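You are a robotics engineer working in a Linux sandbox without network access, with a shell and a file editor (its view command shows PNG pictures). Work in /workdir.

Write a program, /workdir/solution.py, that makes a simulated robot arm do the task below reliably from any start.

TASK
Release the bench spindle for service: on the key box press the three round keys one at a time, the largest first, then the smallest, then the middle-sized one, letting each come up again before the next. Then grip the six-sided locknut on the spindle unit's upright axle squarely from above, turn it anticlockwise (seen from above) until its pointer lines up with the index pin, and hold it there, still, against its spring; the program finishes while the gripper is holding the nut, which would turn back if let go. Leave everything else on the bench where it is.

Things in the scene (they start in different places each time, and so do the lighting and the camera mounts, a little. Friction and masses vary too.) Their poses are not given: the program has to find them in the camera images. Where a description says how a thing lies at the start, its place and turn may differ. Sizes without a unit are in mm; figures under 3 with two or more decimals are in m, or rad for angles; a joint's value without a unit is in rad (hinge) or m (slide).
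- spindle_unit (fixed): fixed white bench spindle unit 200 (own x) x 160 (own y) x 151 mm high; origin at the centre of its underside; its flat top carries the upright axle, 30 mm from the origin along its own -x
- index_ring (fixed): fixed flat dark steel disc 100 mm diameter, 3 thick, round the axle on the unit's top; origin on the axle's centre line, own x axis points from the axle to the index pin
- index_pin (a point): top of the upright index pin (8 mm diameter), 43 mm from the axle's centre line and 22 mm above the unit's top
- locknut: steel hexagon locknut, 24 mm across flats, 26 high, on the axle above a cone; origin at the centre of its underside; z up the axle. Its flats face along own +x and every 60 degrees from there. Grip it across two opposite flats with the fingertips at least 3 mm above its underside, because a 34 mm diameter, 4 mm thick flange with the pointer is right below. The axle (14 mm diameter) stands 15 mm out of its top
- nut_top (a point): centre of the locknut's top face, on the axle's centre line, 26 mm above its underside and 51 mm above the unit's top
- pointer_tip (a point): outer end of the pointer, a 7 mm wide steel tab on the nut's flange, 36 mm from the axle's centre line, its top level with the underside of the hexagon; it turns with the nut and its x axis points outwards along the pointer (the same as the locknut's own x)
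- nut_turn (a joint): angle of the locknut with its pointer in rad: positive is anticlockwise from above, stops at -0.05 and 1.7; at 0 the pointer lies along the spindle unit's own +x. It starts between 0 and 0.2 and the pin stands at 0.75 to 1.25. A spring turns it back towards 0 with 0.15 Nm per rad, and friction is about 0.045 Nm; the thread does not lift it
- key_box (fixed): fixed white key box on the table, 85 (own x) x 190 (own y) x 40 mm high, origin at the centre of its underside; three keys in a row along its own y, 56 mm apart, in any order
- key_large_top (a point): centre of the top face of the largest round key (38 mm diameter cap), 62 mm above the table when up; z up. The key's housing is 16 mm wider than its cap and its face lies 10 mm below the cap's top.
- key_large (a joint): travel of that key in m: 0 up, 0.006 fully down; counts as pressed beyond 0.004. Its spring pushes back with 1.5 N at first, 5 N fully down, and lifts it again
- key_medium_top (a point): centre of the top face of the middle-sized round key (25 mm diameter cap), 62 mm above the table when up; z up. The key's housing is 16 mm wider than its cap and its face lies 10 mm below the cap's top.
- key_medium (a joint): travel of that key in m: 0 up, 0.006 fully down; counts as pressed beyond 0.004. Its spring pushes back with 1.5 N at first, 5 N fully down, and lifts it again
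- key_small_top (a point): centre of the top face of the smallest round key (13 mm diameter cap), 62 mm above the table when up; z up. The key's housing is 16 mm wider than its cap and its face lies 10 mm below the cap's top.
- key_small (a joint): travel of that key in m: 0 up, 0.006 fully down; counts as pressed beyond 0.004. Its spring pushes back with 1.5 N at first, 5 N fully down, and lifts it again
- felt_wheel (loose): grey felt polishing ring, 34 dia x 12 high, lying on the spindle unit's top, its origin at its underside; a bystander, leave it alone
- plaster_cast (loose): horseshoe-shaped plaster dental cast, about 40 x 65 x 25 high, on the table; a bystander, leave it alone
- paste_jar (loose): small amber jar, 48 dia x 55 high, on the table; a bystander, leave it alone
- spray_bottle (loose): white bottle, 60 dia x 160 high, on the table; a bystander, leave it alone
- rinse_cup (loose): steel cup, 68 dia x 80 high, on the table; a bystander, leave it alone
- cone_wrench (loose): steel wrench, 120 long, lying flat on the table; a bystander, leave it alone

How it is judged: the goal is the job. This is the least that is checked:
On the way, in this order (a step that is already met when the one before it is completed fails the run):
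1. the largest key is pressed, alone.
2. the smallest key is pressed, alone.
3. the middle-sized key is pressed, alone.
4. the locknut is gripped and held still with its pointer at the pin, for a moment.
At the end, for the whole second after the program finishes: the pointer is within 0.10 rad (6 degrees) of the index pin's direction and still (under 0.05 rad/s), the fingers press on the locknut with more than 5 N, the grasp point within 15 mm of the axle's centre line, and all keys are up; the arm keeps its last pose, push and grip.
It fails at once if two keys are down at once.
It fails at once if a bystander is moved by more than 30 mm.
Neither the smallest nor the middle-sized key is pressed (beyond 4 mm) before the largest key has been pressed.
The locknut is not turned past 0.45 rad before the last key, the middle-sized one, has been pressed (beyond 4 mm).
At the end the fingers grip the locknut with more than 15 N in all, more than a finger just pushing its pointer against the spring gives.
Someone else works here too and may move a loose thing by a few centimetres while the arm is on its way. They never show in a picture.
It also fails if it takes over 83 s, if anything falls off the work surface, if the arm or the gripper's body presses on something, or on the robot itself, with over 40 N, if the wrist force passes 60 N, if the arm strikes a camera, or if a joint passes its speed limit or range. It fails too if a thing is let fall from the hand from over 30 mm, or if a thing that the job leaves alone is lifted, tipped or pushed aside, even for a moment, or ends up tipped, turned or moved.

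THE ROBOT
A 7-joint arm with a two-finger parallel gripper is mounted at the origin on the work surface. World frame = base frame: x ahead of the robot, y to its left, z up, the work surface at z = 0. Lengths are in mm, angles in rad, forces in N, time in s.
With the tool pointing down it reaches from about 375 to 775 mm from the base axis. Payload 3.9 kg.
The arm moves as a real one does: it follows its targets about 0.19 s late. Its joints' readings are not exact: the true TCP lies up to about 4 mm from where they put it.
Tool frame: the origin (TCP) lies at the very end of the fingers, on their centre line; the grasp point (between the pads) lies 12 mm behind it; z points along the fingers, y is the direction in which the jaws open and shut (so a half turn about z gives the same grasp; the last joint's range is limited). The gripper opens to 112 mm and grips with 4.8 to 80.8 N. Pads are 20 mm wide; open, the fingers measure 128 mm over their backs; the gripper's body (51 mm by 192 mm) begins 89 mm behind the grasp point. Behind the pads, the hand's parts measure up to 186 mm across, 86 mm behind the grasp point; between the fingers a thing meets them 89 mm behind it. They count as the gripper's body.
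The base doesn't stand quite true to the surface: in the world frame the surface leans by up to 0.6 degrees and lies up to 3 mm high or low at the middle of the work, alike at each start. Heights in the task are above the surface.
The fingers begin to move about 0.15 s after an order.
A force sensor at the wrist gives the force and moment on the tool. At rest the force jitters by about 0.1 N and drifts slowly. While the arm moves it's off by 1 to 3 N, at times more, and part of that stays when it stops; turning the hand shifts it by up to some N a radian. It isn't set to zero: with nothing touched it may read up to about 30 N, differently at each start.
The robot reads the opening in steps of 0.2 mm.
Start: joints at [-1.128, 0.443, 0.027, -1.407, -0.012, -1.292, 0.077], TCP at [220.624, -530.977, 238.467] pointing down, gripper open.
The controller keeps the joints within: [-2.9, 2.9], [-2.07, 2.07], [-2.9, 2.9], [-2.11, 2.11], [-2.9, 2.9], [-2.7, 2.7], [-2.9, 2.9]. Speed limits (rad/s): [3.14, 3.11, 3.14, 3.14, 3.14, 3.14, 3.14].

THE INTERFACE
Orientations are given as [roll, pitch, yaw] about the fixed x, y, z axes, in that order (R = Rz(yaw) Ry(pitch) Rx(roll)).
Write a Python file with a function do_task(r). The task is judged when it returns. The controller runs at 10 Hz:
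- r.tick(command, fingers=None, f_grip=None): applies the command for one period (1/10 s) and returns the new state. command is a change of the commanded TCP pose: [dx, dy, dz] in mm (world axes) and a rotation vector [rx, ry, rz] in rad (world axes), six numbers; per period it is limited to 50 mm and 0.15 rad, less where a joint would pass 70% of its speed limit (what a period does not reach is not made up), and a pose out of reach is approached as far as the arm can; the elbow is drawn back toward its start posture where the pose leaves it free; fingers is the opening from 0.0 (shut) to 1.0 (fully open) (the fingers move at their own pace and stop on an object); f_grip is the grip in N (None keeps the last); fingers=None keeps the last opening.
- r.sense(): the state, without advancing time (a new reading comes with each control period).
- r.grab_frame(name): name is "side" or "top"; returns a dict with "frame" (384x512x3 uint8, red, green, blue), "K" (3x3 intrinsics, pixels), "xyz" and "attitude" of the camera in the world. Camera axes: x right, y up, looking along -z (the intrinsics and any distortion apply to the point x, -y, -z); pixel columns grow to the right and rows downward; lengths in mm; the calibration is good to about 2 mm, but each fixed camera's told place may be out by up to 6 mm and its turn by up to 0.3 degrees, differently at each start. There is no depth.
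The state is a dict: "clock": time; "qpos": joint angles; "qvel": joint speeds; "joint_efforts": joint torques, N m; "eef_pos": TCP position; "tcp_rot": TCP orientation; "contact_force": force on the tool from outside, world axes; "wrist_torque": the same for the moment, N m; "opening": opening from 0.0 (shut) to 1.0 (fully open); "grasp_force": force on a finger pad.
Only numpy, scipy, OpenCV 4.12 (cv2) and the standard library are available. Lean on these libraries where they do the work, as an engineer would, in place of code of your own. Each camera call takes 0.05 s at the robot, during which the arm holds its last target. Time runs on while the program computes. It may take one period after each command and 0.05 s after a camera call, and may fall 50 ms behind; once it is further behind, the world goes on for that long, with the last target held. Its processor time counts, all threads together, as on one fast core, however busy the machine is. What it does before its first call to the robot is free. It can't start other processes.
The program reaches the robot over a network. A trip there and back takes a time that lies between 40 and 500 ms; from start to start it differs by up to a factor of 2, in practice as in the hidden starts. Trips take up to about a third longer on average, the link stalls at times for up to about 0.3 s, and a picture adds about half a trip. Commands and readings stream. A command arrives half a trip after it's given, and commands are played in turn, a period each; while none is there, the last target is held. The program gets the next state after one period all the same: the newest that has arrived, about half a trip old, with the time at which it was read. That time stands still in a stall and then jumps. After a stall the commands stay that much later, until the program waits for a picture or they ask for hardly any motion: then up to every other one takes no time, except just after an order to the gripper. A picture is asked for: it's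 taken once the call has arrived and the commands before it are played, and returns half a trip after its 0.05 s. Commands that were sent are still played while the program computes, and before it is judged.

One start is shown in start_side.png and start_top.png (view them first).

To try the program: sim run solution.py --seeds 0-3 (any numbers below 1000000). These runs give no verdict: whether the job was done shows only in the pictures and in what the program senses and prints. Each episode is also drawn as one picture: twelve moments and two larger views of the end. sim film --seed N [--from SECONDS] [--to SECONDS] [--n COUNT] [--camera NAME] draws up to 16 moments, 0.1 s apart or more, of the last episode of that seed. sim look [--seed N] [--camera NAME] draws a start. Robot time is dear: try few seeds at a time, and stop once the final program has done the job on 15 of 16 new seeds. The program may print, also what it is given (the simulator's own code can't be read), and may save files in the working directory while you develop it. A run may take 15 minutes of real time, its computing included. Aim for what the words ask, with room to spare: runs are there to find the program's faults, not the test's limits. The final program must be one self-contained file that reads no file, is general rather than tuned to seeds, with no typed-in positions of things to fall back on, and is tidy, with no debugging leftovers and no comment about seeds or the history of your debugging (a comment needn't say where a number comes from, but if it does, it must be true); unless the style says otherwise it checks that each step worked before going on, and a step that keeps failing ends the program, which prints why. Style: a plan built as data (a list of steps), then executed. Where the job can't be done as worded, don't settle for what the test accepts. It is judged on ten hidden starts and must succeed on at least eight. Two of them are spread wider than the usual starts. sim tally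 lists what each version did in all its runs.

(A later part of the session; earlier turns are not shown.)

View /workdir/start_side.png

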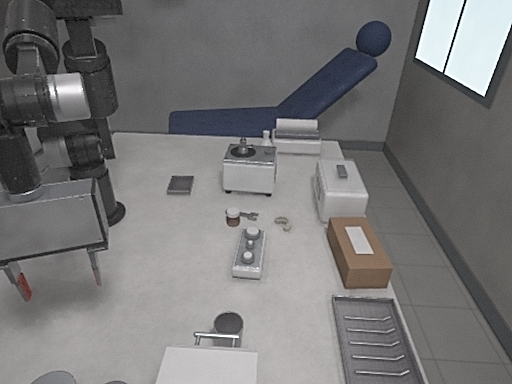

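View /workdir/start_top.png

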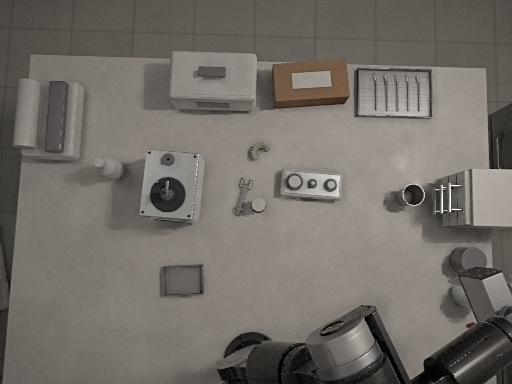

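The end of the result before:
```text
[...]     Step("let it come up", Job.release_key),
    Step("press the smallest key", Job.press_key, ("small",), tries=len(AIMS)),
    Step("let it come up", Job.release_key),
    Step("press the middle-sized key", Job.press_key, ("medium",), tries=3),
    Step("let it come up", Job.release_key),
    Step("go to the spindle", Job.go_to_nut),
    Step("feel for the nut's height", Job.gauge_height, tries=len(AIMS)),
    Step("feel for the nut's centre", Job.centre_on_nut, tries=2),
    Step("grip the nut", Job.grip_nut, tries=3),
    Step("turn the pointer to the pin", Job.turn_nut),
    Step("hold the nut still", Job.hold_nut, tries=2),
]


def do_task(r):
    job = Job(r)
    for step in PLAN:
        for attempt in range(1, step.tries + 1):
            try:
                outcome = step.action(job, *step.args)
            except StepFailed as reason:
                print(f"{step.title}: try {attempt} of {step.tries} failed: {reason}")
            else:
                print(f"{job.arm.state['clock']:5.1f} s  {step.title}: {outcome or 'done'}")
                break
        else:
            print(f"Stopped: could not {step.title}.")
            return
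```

```bash
cd /workdir; sim run solution.py --seeds 2000-2007 > r1.txt; grep -v -e "go to" -e "fingers clear$" -e printed -e "turn the pointer to the pin: done" r1.txt | sed 's/(forces smoothed.*limit)//'
```

```text
seed 2000: ran (57.75 s, 0.38 s of it while the program computed)
  peaks : {'wrist_N': 17.81, 'joint_speed': 0.57}
      0.2 s  find the keys and the spindle: axle at [ 527.1 -239.7], pointer at 0.157 rad, pin at 0.881 rad
     13.8 s  press the largest key: top at z = 61.8, stop felt after 5.2 mm at 6.6 N
     19.7 s  press the smallest key: top at z = 61.4, stop felt after 5.4 mm at 6.5 N
     26.3 s  press the middle-sized key: top at z = 61.5, stop felt after 5.1 mm at 9.0 N
     35.7 s  feel for the nut's height: axle top at z = 218.0
     44.2 s  feel for the nut's centre: axle felt at [ 528.4 -240.4]
     48.1 s  grip the nut: 0.1 mm off centre, 23.9 mm across
     56.3 s  hold the nut still: hand -0.000 rad from its goal, spring felt at 0.17 Nm/rad
seed 2001: ran (57.93 s, 0.38 s of it while the program computed)
  peaks : {'wrist_N': 25.15, 'joint_speed': 0.49}
      0.1 s  find the keys and the spindle: axle at [ 504.  -241.2], pointer at 0.489 rad, pin at 1.126 rad
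     12.4 s  press the largest key: top at z = 62.2, stop felt after 4.9 mm at 7.5 N
     19.5 s  press the smallest key: top at z = 61.5, stop felt after 5.3 mm at 7.0 N
     25.9 s  press the middle-sized key: top at z = 61.9, stop felt after 5.2 mm at 7.8 N
     36.2 s  feel for the nut's height: axle top at z = 217.9
     44.8 s  feel for the nut's centre: axle felt at [ 504.2 -243. ]
     48.8 s  grip the nut: 0.0 mm off centre, 23.9 mm across
     56.5 s  hold the nut still: hand 0.001 rad from its goal, spring felt at 0.14 Nm/rad
seed 2002: ran (61.12 s, 0.38 s of it while the program computed)
  peaks : {'wrist_N': 21.82, 'joint_speed': 0.58}
      0.1 s  find the keys and the spindle: axle at [ 535.4 -241. ], pointer at -0.113 rad, pin at 0.567 rad
     15.5 s  press the largest key: top at z = 61.5, stop felt after 5.7 mm at 6.6 N
     22.4 s  press the smallest key: top at z = 61.8, stop felt after 5.8 mm at 6.7 N
     28.5 s  press the middle-sized key: top at z = 61.0, stop felt after 5.6 mm at 6.6 N
     39.1 s  feel for the nut's height: axle top at z = 218.2
     48.1 s  feel for the nut's centre: axle felt at [ 534.9 -244.6]
     51.5 s  grip the nut: -0.1 mm off centre, 23.9 mm across
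     59.5 s  hold the nut still: hand -0.000 rad from its goal, spring felt at 0.16 Nm/rad
seed 2003: ran (62.01 s, 0.37 s of it while the program computed)
  peaks : {'wrist_N': 26.96, 'joint_speed': 0.56}
      0.2 s  find the keys and the spindle: axle at [ 565.8 -262.4], pointer at 0.541 rad, pin at 1.283 rad
     14.6 s  press the largest key: top at z = 62.1, stop felt after 4.9 mm at 7.3 N
     21.2 s  press the smallest key: top at z = 61.0, stop felt after 4.3 mm at 6.9 N
     28.7 s  press the middle-sized key: top at z = 61.8, stop felt after 5.4 mm at 9.3 N
     38.8 s  feel for the nut's height: axle top at z = 218.4
     48.5 s  feel for the nut's centre: axle felt at [ 570.4 -263.1]
     52.2 s  grip the nut: 0.1 mm off centre, 23.9 mm across
     60.5 s  hold the nut still: hand -0.001 rad from its goal, spring felt at 0.16 Nm/rad
seed 2004: ran (62.97 s, 0.38 s of it while the program computed)
  peaks : {'wrist_N': 27.06, 'joint_speed': 0.54}
      0.1 s  find the keys and the spindle: axle at [ 516.4 -265.9], pointer at 0.218 rad, pin at 1.056 rad
     15.0 s  press the largest key: top at z = 62.4, stop felt after 5.4 mm at 7.2 N
     22.2 s  press the smallest key: top at z = 61.7, stop felt after 5.1 mm at 6.6 N
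     29.5 s  press the middle-sized key: top at z = 61.7, stop felt after 5.5 mm at 8.8 N
     39.9 s  feel for the nut's height: axle top at z = 218.0
     48.5 s  feel for the nut's centre: axle felt at [ 517.1 -265.5]
     52.5 s  grip the nut: -0.0 mm off centre, 23.9 mm across
     61.4 s  hold the nut still: hand -0.000 rad from its goal, spring felt at 0.17 Nm/rad
seed 2005: ran (58.83 s, 0.42 s of it while the program computed)
  peaks : {'wrist_N': 24.88, 'joint_speed': 0.37}
      0.1 s  find the keys and the spindle: axle at [537.5 212.6], pointer at 0.401 rad, pin at 1.335 rad
     11.0 s  press the largest key: top at z = 62.5, stop felt after 5.2 mm at 9.0 N
     17.7 s  press the smallest key: top at z = 62.6, stop felt after 5.1 mm at 8.0 N
     23.8 s  press the middle-sized key: top at z = 62.9, stop felt after 5.3 mm at 7.3 N
     35.2 s  feel for the nut's height: axle top at z = 216.4
     44.0 s  feel for the nut's centre: axle felt at [536.2 213.6]
     47.9 s  grip the nut: -0.0 mm off centre, 23.9 mm across
     57.3 s  hold the nut still: hand 0.001 rad from its goal, spring felt at 0.16 Nm/rad
seed 2006: ran (61.37 s, 0.38 s of it while the program computed)
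  peaks : {'wrist_N': 23.66, 'joint_speed': 0.34}
      0.1 s  find the keys and the spindle: axle at [560.7 228.2], pointer at -0.009 rad, pin at 1.073 rad
     11.7 s  press the largest key: top at z = 64.8, stop felt after 5.1 mm at 8.3 N
     19.1 s  press the smallest key: top at z = 64.3, stop felt after 6.0 mm at 6.9 N
     26.2 s  press the middle-sized key: top at z = 64.0, stop felt after 5.5 mm at 6.5 N
     37.1 s  feel for the nut's height: axle top at z = 216.6
     45.9 s  feel for the nut's centre: axle felt at [553.7 232.3]
     49.4 s  grip the nut: -0.1 mm off centre, 23.9 mm across
     59.7 s  hold the nut still: hand 0.003 rad from its goal, spring felt at 0.17 Nm/rad
seed 2007: ran (62.23 s, 0.38 s of it while the program computed)
  peaks : {'wrist_N': 25.07, 'joint_speed': 0.62}
      0.2 s  find the keys and the spindle: axle at [ 487.8 -209.3], pointer at 0.279 rad, pin at 1.326 rad
     15.1 s  press the largest key: top at z = 61.9, stop felt after 5.5 mm at 6.7 N
     22.1 s  press the smallest key: top at z = 61.5, stop felt after 5.9 mm at 6.8 N
     29.0 s  press the middle-sized key: top at z = 61.2, stop felt after 5.3 mm at 8.6 N
     38.2 s  feel for the nut's height: axle top at z = 217.6
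     47.2 s  feel for the nut's centre: axle felt at [ 486.1 -209.9]
     50.6 s  grip the nut: -0.0 mm off centre, 23.9 mm across
     60.7 s  hold the nut still: hand -0.000 rad from its goal, spring felt at 0.15 Nm/rad
seed 2000 drawn, picture: /workdir/pics/film_28_2000.png
seed 2001 drawn, picture: /workdir/pics/film_28_2001.png
seed 2002 drawn, picture: /workdir/pics/film_28_2002.png
seed 2003 drawn, picture: /workdir/pics/film_28_2003.png
seed 2004 drawn, picture: /workdir/pics/film_28_2004.png
seed 2005 drawn, picture: /workdir/pics/film_28_2005.png
seed 2006 drawn, picture: /workdir/pics/film_28_2006.png
seed 2007 drawn, picture: /workdir/pics/film_28_2007.png
8 run
```

```bash
cd /workdir; sim run solution.py --seeds 2008-2015 > r2.txt; grep -v -e "go to" -e "fingers clear$" -e printed -e "turn the pointer to the pin: done" -e drawn r2.txt | sed 's/(forces smoothed.*limit)//'; sim tally
python3 - <<'E'
import cv2,glob,re,numpy as np
t=open('r1.txt').read()+open('r2.txt').read()
T=[]
for s,(x,y) in zip(range(2000,2016),re.findall(r'axle at \[\s*(\S+)\s+(\S+?)\s*\]',t)):
    im=cv2.imread(glob.glob('pics/film_*_%d.png'%s)[0])[675:,:600]
    u=int((265-float(y)*.35)*600/512);v=int((205-(float(x)-480)*.35)*600/512)
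    T.append(cv2.convertScaleAbs(cv2.resize(im[v-45:v+45,u-45:u+45],(380,380),interpolation=cv2.INTER_CUBIC),alpha=1.5))
cv2.imwrite('a.png',np.vstack([np.hstack(T[i:i+4]) for i in range(0,16,4)]))
E
```

View /workdir/a.png

View /workdir/pics/film_28_2007.png

```text
seed 2008: ran (61.69 s, 0.42 s of it while the program computed)
  peaks : {'wrist_N': 22.49, 'joint_speed': 0.57}
      0.1 s  find the keys and the spindle: axle at [ 479.8 -185.5], pointer at -0.183 rad, pin at 0.576 rad
     15.4 s  press the largest key: top at z = 62.5, stop felt after 5.8 mm at 7.1 N
     21.8 s  press the smallest key: top at z = 61.1, stop felt after 4.4 mm at 6.6 N
     28.7 s  press the middle-sized key: top at z = 62.0, stop felt after 5.7 mm at 6.7 N
     39.1 s  feel for the nut's height: axle top at z = 217.5
     48.2 s  feel for the nut's centre: axle felt at [ 483.  -180.5]
     51.8 s  grip the nut: 0.1 mm off centre, 23.9 mm across
     60.2 s  hold the nut still: hand -0.000 rad from its goal, spring felt at 0.16 Nm/rad
seed 2009: ran (59.09 s, 0.42 s of it while the program computed)
  peaks : {'wrist_N': 26.52, 'joint_speed': 0.37}
      0.1 s  find the keys and the spindle: axle at [470.8 236.8], pointer at -0.009 rad, pin at 0.995 rad
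     10.8 s  press the largest key: top at z = 62.2, stop felt after 4.2 mm at 9.9 N
     17.5 s  press the smallest key: top at z = 63.7, stop felt after 5.6 mm at 6.9 N
     24.6 s  press the middle-sized key: top at z = 62.7, stop felt after 5.7 mm at 7.0 N
     35.5 s  feel for the nut's height: axle top at z = 216.0
     44.0 s  feel for the nut's centre: axle felt at [474.  235.1]
     47.8 s  grip the nut: 0.1 mm off centre, 23.9 mm across
     57.6 s  hold the nut still: hand 0.002 rad from its goal, spring felt at 0.16 Nm/rad
seed 2010: ran (59.08 s, 0.41 s of it while the program computed)
  peaks : {'wrist_N': 27.52, 'joint_speed': 0.37}
      0.2 s  find the keys and the spindle: axle at [472.  237.9], pointer at -0.052 rad, pin at 0.707 rad
     11.8 s  press the largest key: top at z = 62.8, stop felt after 5.2 mm at 7.2 N
     18.5 s  press the smallest key: top at z = 63.0, stop felt after 5.5 mm at 8.8 N
     25.3 s  press the middle-sized key: top at z = 63.2, stop felt after 5.3 mm at 6.6 N
     36.5 s  feel for the nut's height: axle top at z = 216.0
     45.3 s  feel for the nut's centre: axle felt at [478.  237.3]
     49.1 s  grip the nut: 0.2 mm off centre, 23.9 mm across
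     57.5 s  hold the nut still: hand 0.002 rad from its goal, spring felt at 0.15 Nm/rad
seed 2011: ran (64.5 s, 0.43 s of it while the program computed)
  peaks : {'wrist_N': 21.2, 'joint_speed': 0.48}
      0.1 s  find the keys and the spindle: axle at [ 530.7 -226.5], pointer at -0.061 rad, pin at 1.047 rad
     13.0 s  press the largest key: top at z = 61.4, stop felt after 4.7 mm at 6.9 N
     20.3 s  press the smallest key: top at z = 61.0, stop felt after 5.6 mm at 6.8 N
     27.6 s  press the middle-sized key: top at z = 61.7, stop felt after 5.4 mm at 7.0 N
     38.7 s  feel for the nut's height: axle top at z = 218.0
     48.4 s  feel for the nut's centre: axle felt at [ 529.9 -223.3]
     52.5 s  grip the nut: 0.1 mm off centre, 23.9 mm across
     63.0 s  hold the nut still: hand -0.000 rad from its goal, spring felt at 0.16 Nm/rad
seed 2012: ran (59.1 s, 0.37 s of it while the program computed)
  peaks : {'wrist_N': 27.16, 'joint_speed': 0.37}
      0.1 s  find the keys and the spindle: axle at [474.1 181.8], pointer at -0.079 rad, pin at 0.829 rad
     11.1 s  press the largest key: top at z = 63.1, stop felt after 6.1 mm at 6.8 N
     17.7 s  press the smallest key: top at z = 62.9, stop felt after 5.7 mm at 7.2 N
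     24.6 s  press the middle-sized key: top at z = 63.5, stop felt after 5.8 mm at 6.5 N
     35.5 s  feel for the nut's height: axle top at z = 216.1
     44.4 s  feel for the nut's centre: axle felt at [477.7 185. ]
     48.3 s  grip the nut: 0.2 mm off centre, 23.9 mm across
     57.6 s  hold the nut still: hand 0.002 rad from its goal, spring felt at 0.16 Nm/rad
seed 2013: ran (62.61 s, 0.36 s of it while the program computed)
  peaks : {'wrist_N': 19.84, 'joint_speed': 0.56}
      0.1 s  find the keys and the spindle: axle at [ 552.5 -225.8], pointer at 0.279 rad, pin at 1.239 rad
     15.5 s  press the largest key: top at z = 62.1, stop felt after 6.0 mm at 6.5 N
     22.6 s  press the smallest key: top at z = 61.0, stop felt after 4.9 mm at 8.0 N
     29.2 s  press the middle-sized key: top at z = 62.6, stop felt after 5.9 mm at 7.0 N
     38.6 s  feel for the nut's height: axle top at z = 218.1
     47.8 s  feel for the nut's centre: axle felt at [ 552.8 -221.2]
     51.5 s  grip the nut: -0.1 mm off centre, 23.9 mm across
     61.1 s  hold the nut still: hand 0.003 rad from its goal, spring felt at 0.17 Nm/rad
seed 2014: ran (58.04 s, 0.37 s of it while the program computed)
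  peaks : {'wrist_N': 23.78, 'joint_speed': 0.34}
      0.1 s  find the keys and the spindle: axle at [555.9 237.2], pointer at 0.201 rad, pin at 0.829 rad
     11.6 s  press the largest key: top at z = 63.9, stop felt after 5.1 mm at 7.5 N
     18.3 s  press the smallest key: top at z = 62.9, stop felt after 5.3 mm at 7.4 N
     24.3 s  press the middle-sized key: top at z = 63.3, stop felt after 5.2 mm at 8.2 N
     35.5 s  feel for the nut's height: axle top at z = 216.5
     44.9 s  feel for the nut's centre: axle felt at [558.8 244.3]
     48.9 s  grip the nut: 0.1 mm off centre, 23.9 mm across
     56.5 s  hold the nut still: hand 0.001 rad from its goal, spring felt at 0.15 Nm/rad
seed 2015: ran (63.53 s, 0.37 s of it while the program computed)
  peaks : {'wrist_N': 23.31, 'joint_speed': 0.62}
      0.1 s  find the keys and the spindle: axle at [ 475. -266.], pointer at 0.471 rad, pin at 1.100 rad
     14.1 s  press the largest key: top at z = 61.8, stop felt after 5.3 mm at 7.5 N
     21.9 s  press the smallest key: top at z = 61.9, stop felt after 5.4 mm at 6.8 N
     30.0 s  press the middle-sized key: top at z = 61.6, stop felt after 5.8 mm at 6.9 N
     40.6 s  feel for the nut's height: axle top at z = 217.8
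     50.4 s  feel for the nut's centre: axle felt at [ 472.1 -264.3]
     54.4 s  grip the nut: 0.0 mm off centre, 23.9 mm across
     62.0 s  hold the nut still: hand 0.001 rad from its goal, spring felt at 0.16 Nm/rad
8 run
version 1, grab.py: 4 runs, on seeds 0-3; peak wrist force 0 N, highest fall 0 mm, largest shift of a thing to be left alone 0 mm
version 2, explore.py: 1 runs, on seeds 0; peak wrist force 31 N, highest fall 0 mm, largest shift of a thing to be left alone 0 mm
version 3, dev.py: 1 runs, on seeds 1; peak wrist force 29 N, highest fall 0 mm, largest shift of a thing to be left alone 0 mm
version 4, exp.py: 2 runs, on seeds 1-2; peak wrist force 36 N, highest fall 0 mm, largest shift of a thing to be left alone 0 mm
version 5, dev.py: 2 runs, on seeds 2-3; peak wrist force 37 N, highest fall 0 mm, largest shift of a thing to be left alone 0 mm
version 6, exp.py: 1 runs, on seeds 2; peak wrist force 40 N, highest fall 0 mm, largest shift of a thing to be left alone 0 mm
version 7, exp.py: 2 runs, on seeds 2,124; peak wrist force 35 N, highest fall 0 mm, largest shift of a thing to be left alone 0 mm
version 8, dev.py: 4 runs, on seeds 102,111,118,124; peak wrist force 37 N, highest fall 0 mm, largest shift of a thing to be left alone 0 mm
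version 9, exp.py: 1 runs, on seeds 0; peak wrist force 16 N, highest fall 0 mm, largest shift of a thing to be left alone 0 mm
version 10, dev.py: 1 runs, on seeds 124; peak wrist force 23 N, highest fall 0 mm, largest shift of a thing to be left alone 0 mm
version 11, exp.py: 1 runs, on seeds 0; peak wrist force 28 N, highest fall 0 mm, largest shift of a thing to be left alone 0 mm
version 12, solution.py as it stands: 16 runs, on seeds 2000-2015; peak wrist force 28 N, highest fall 0 mm, largest shift of a thing to be left alone 0 mm
```

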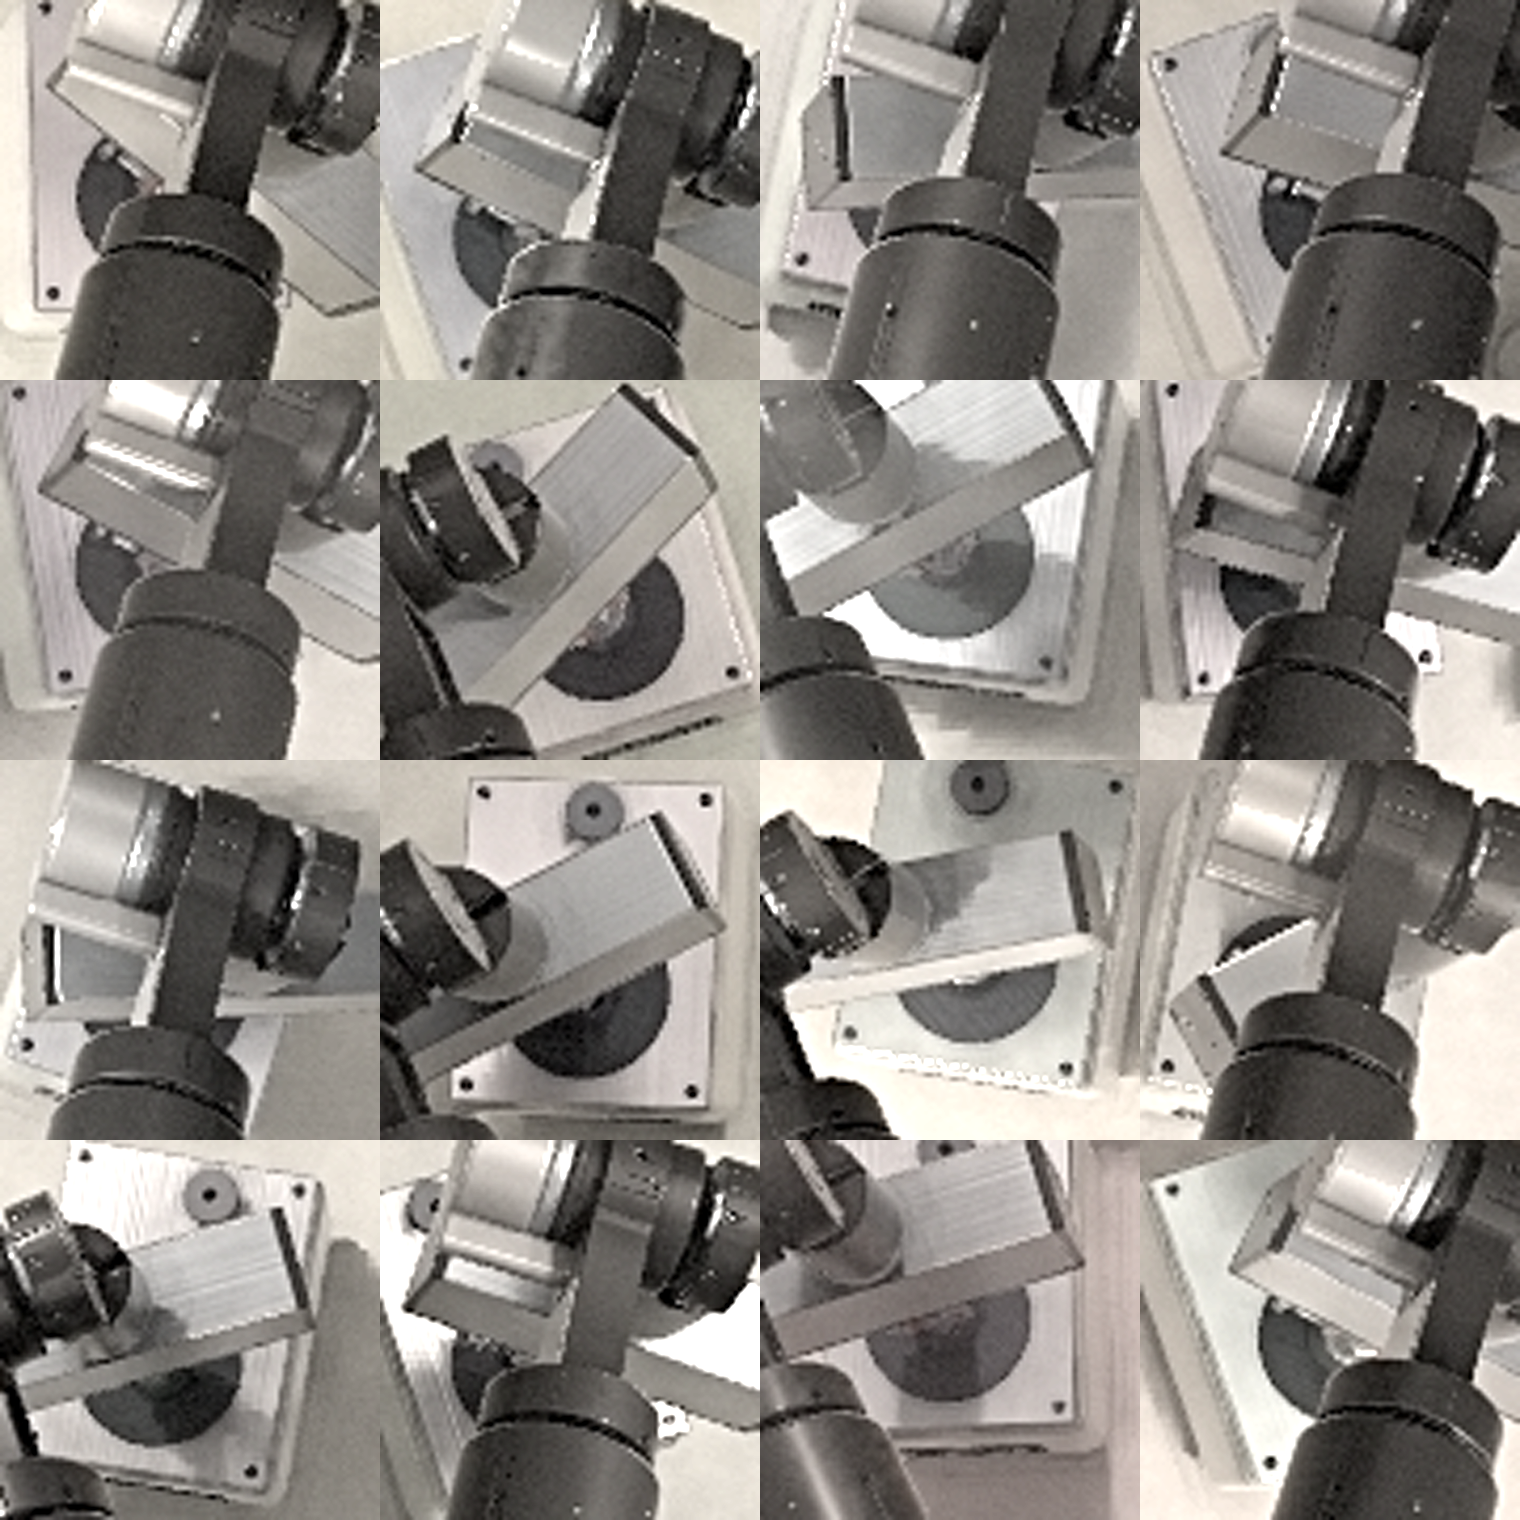

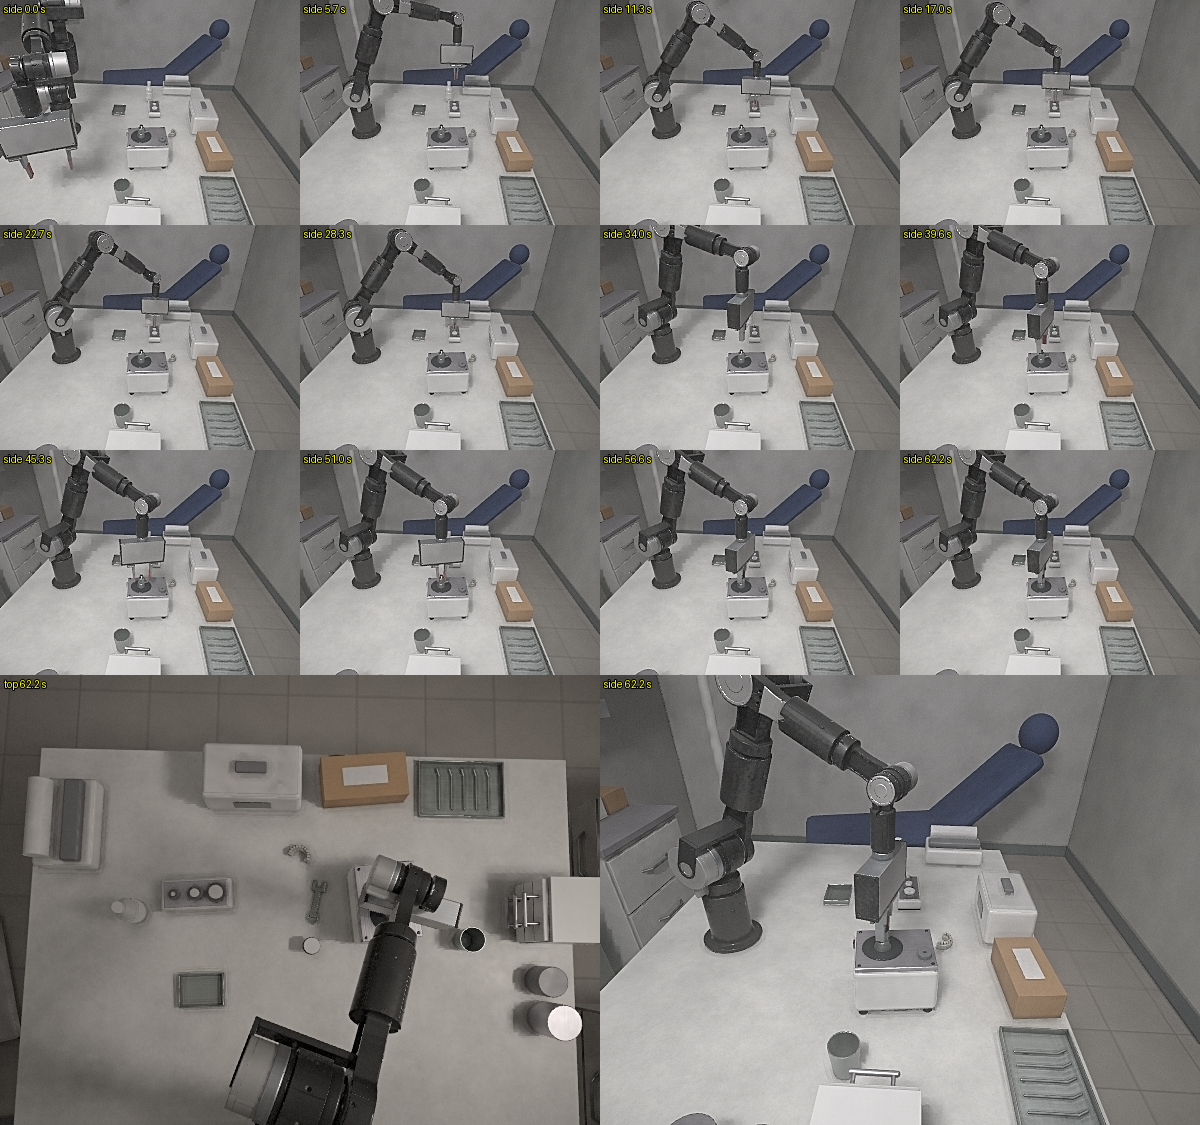

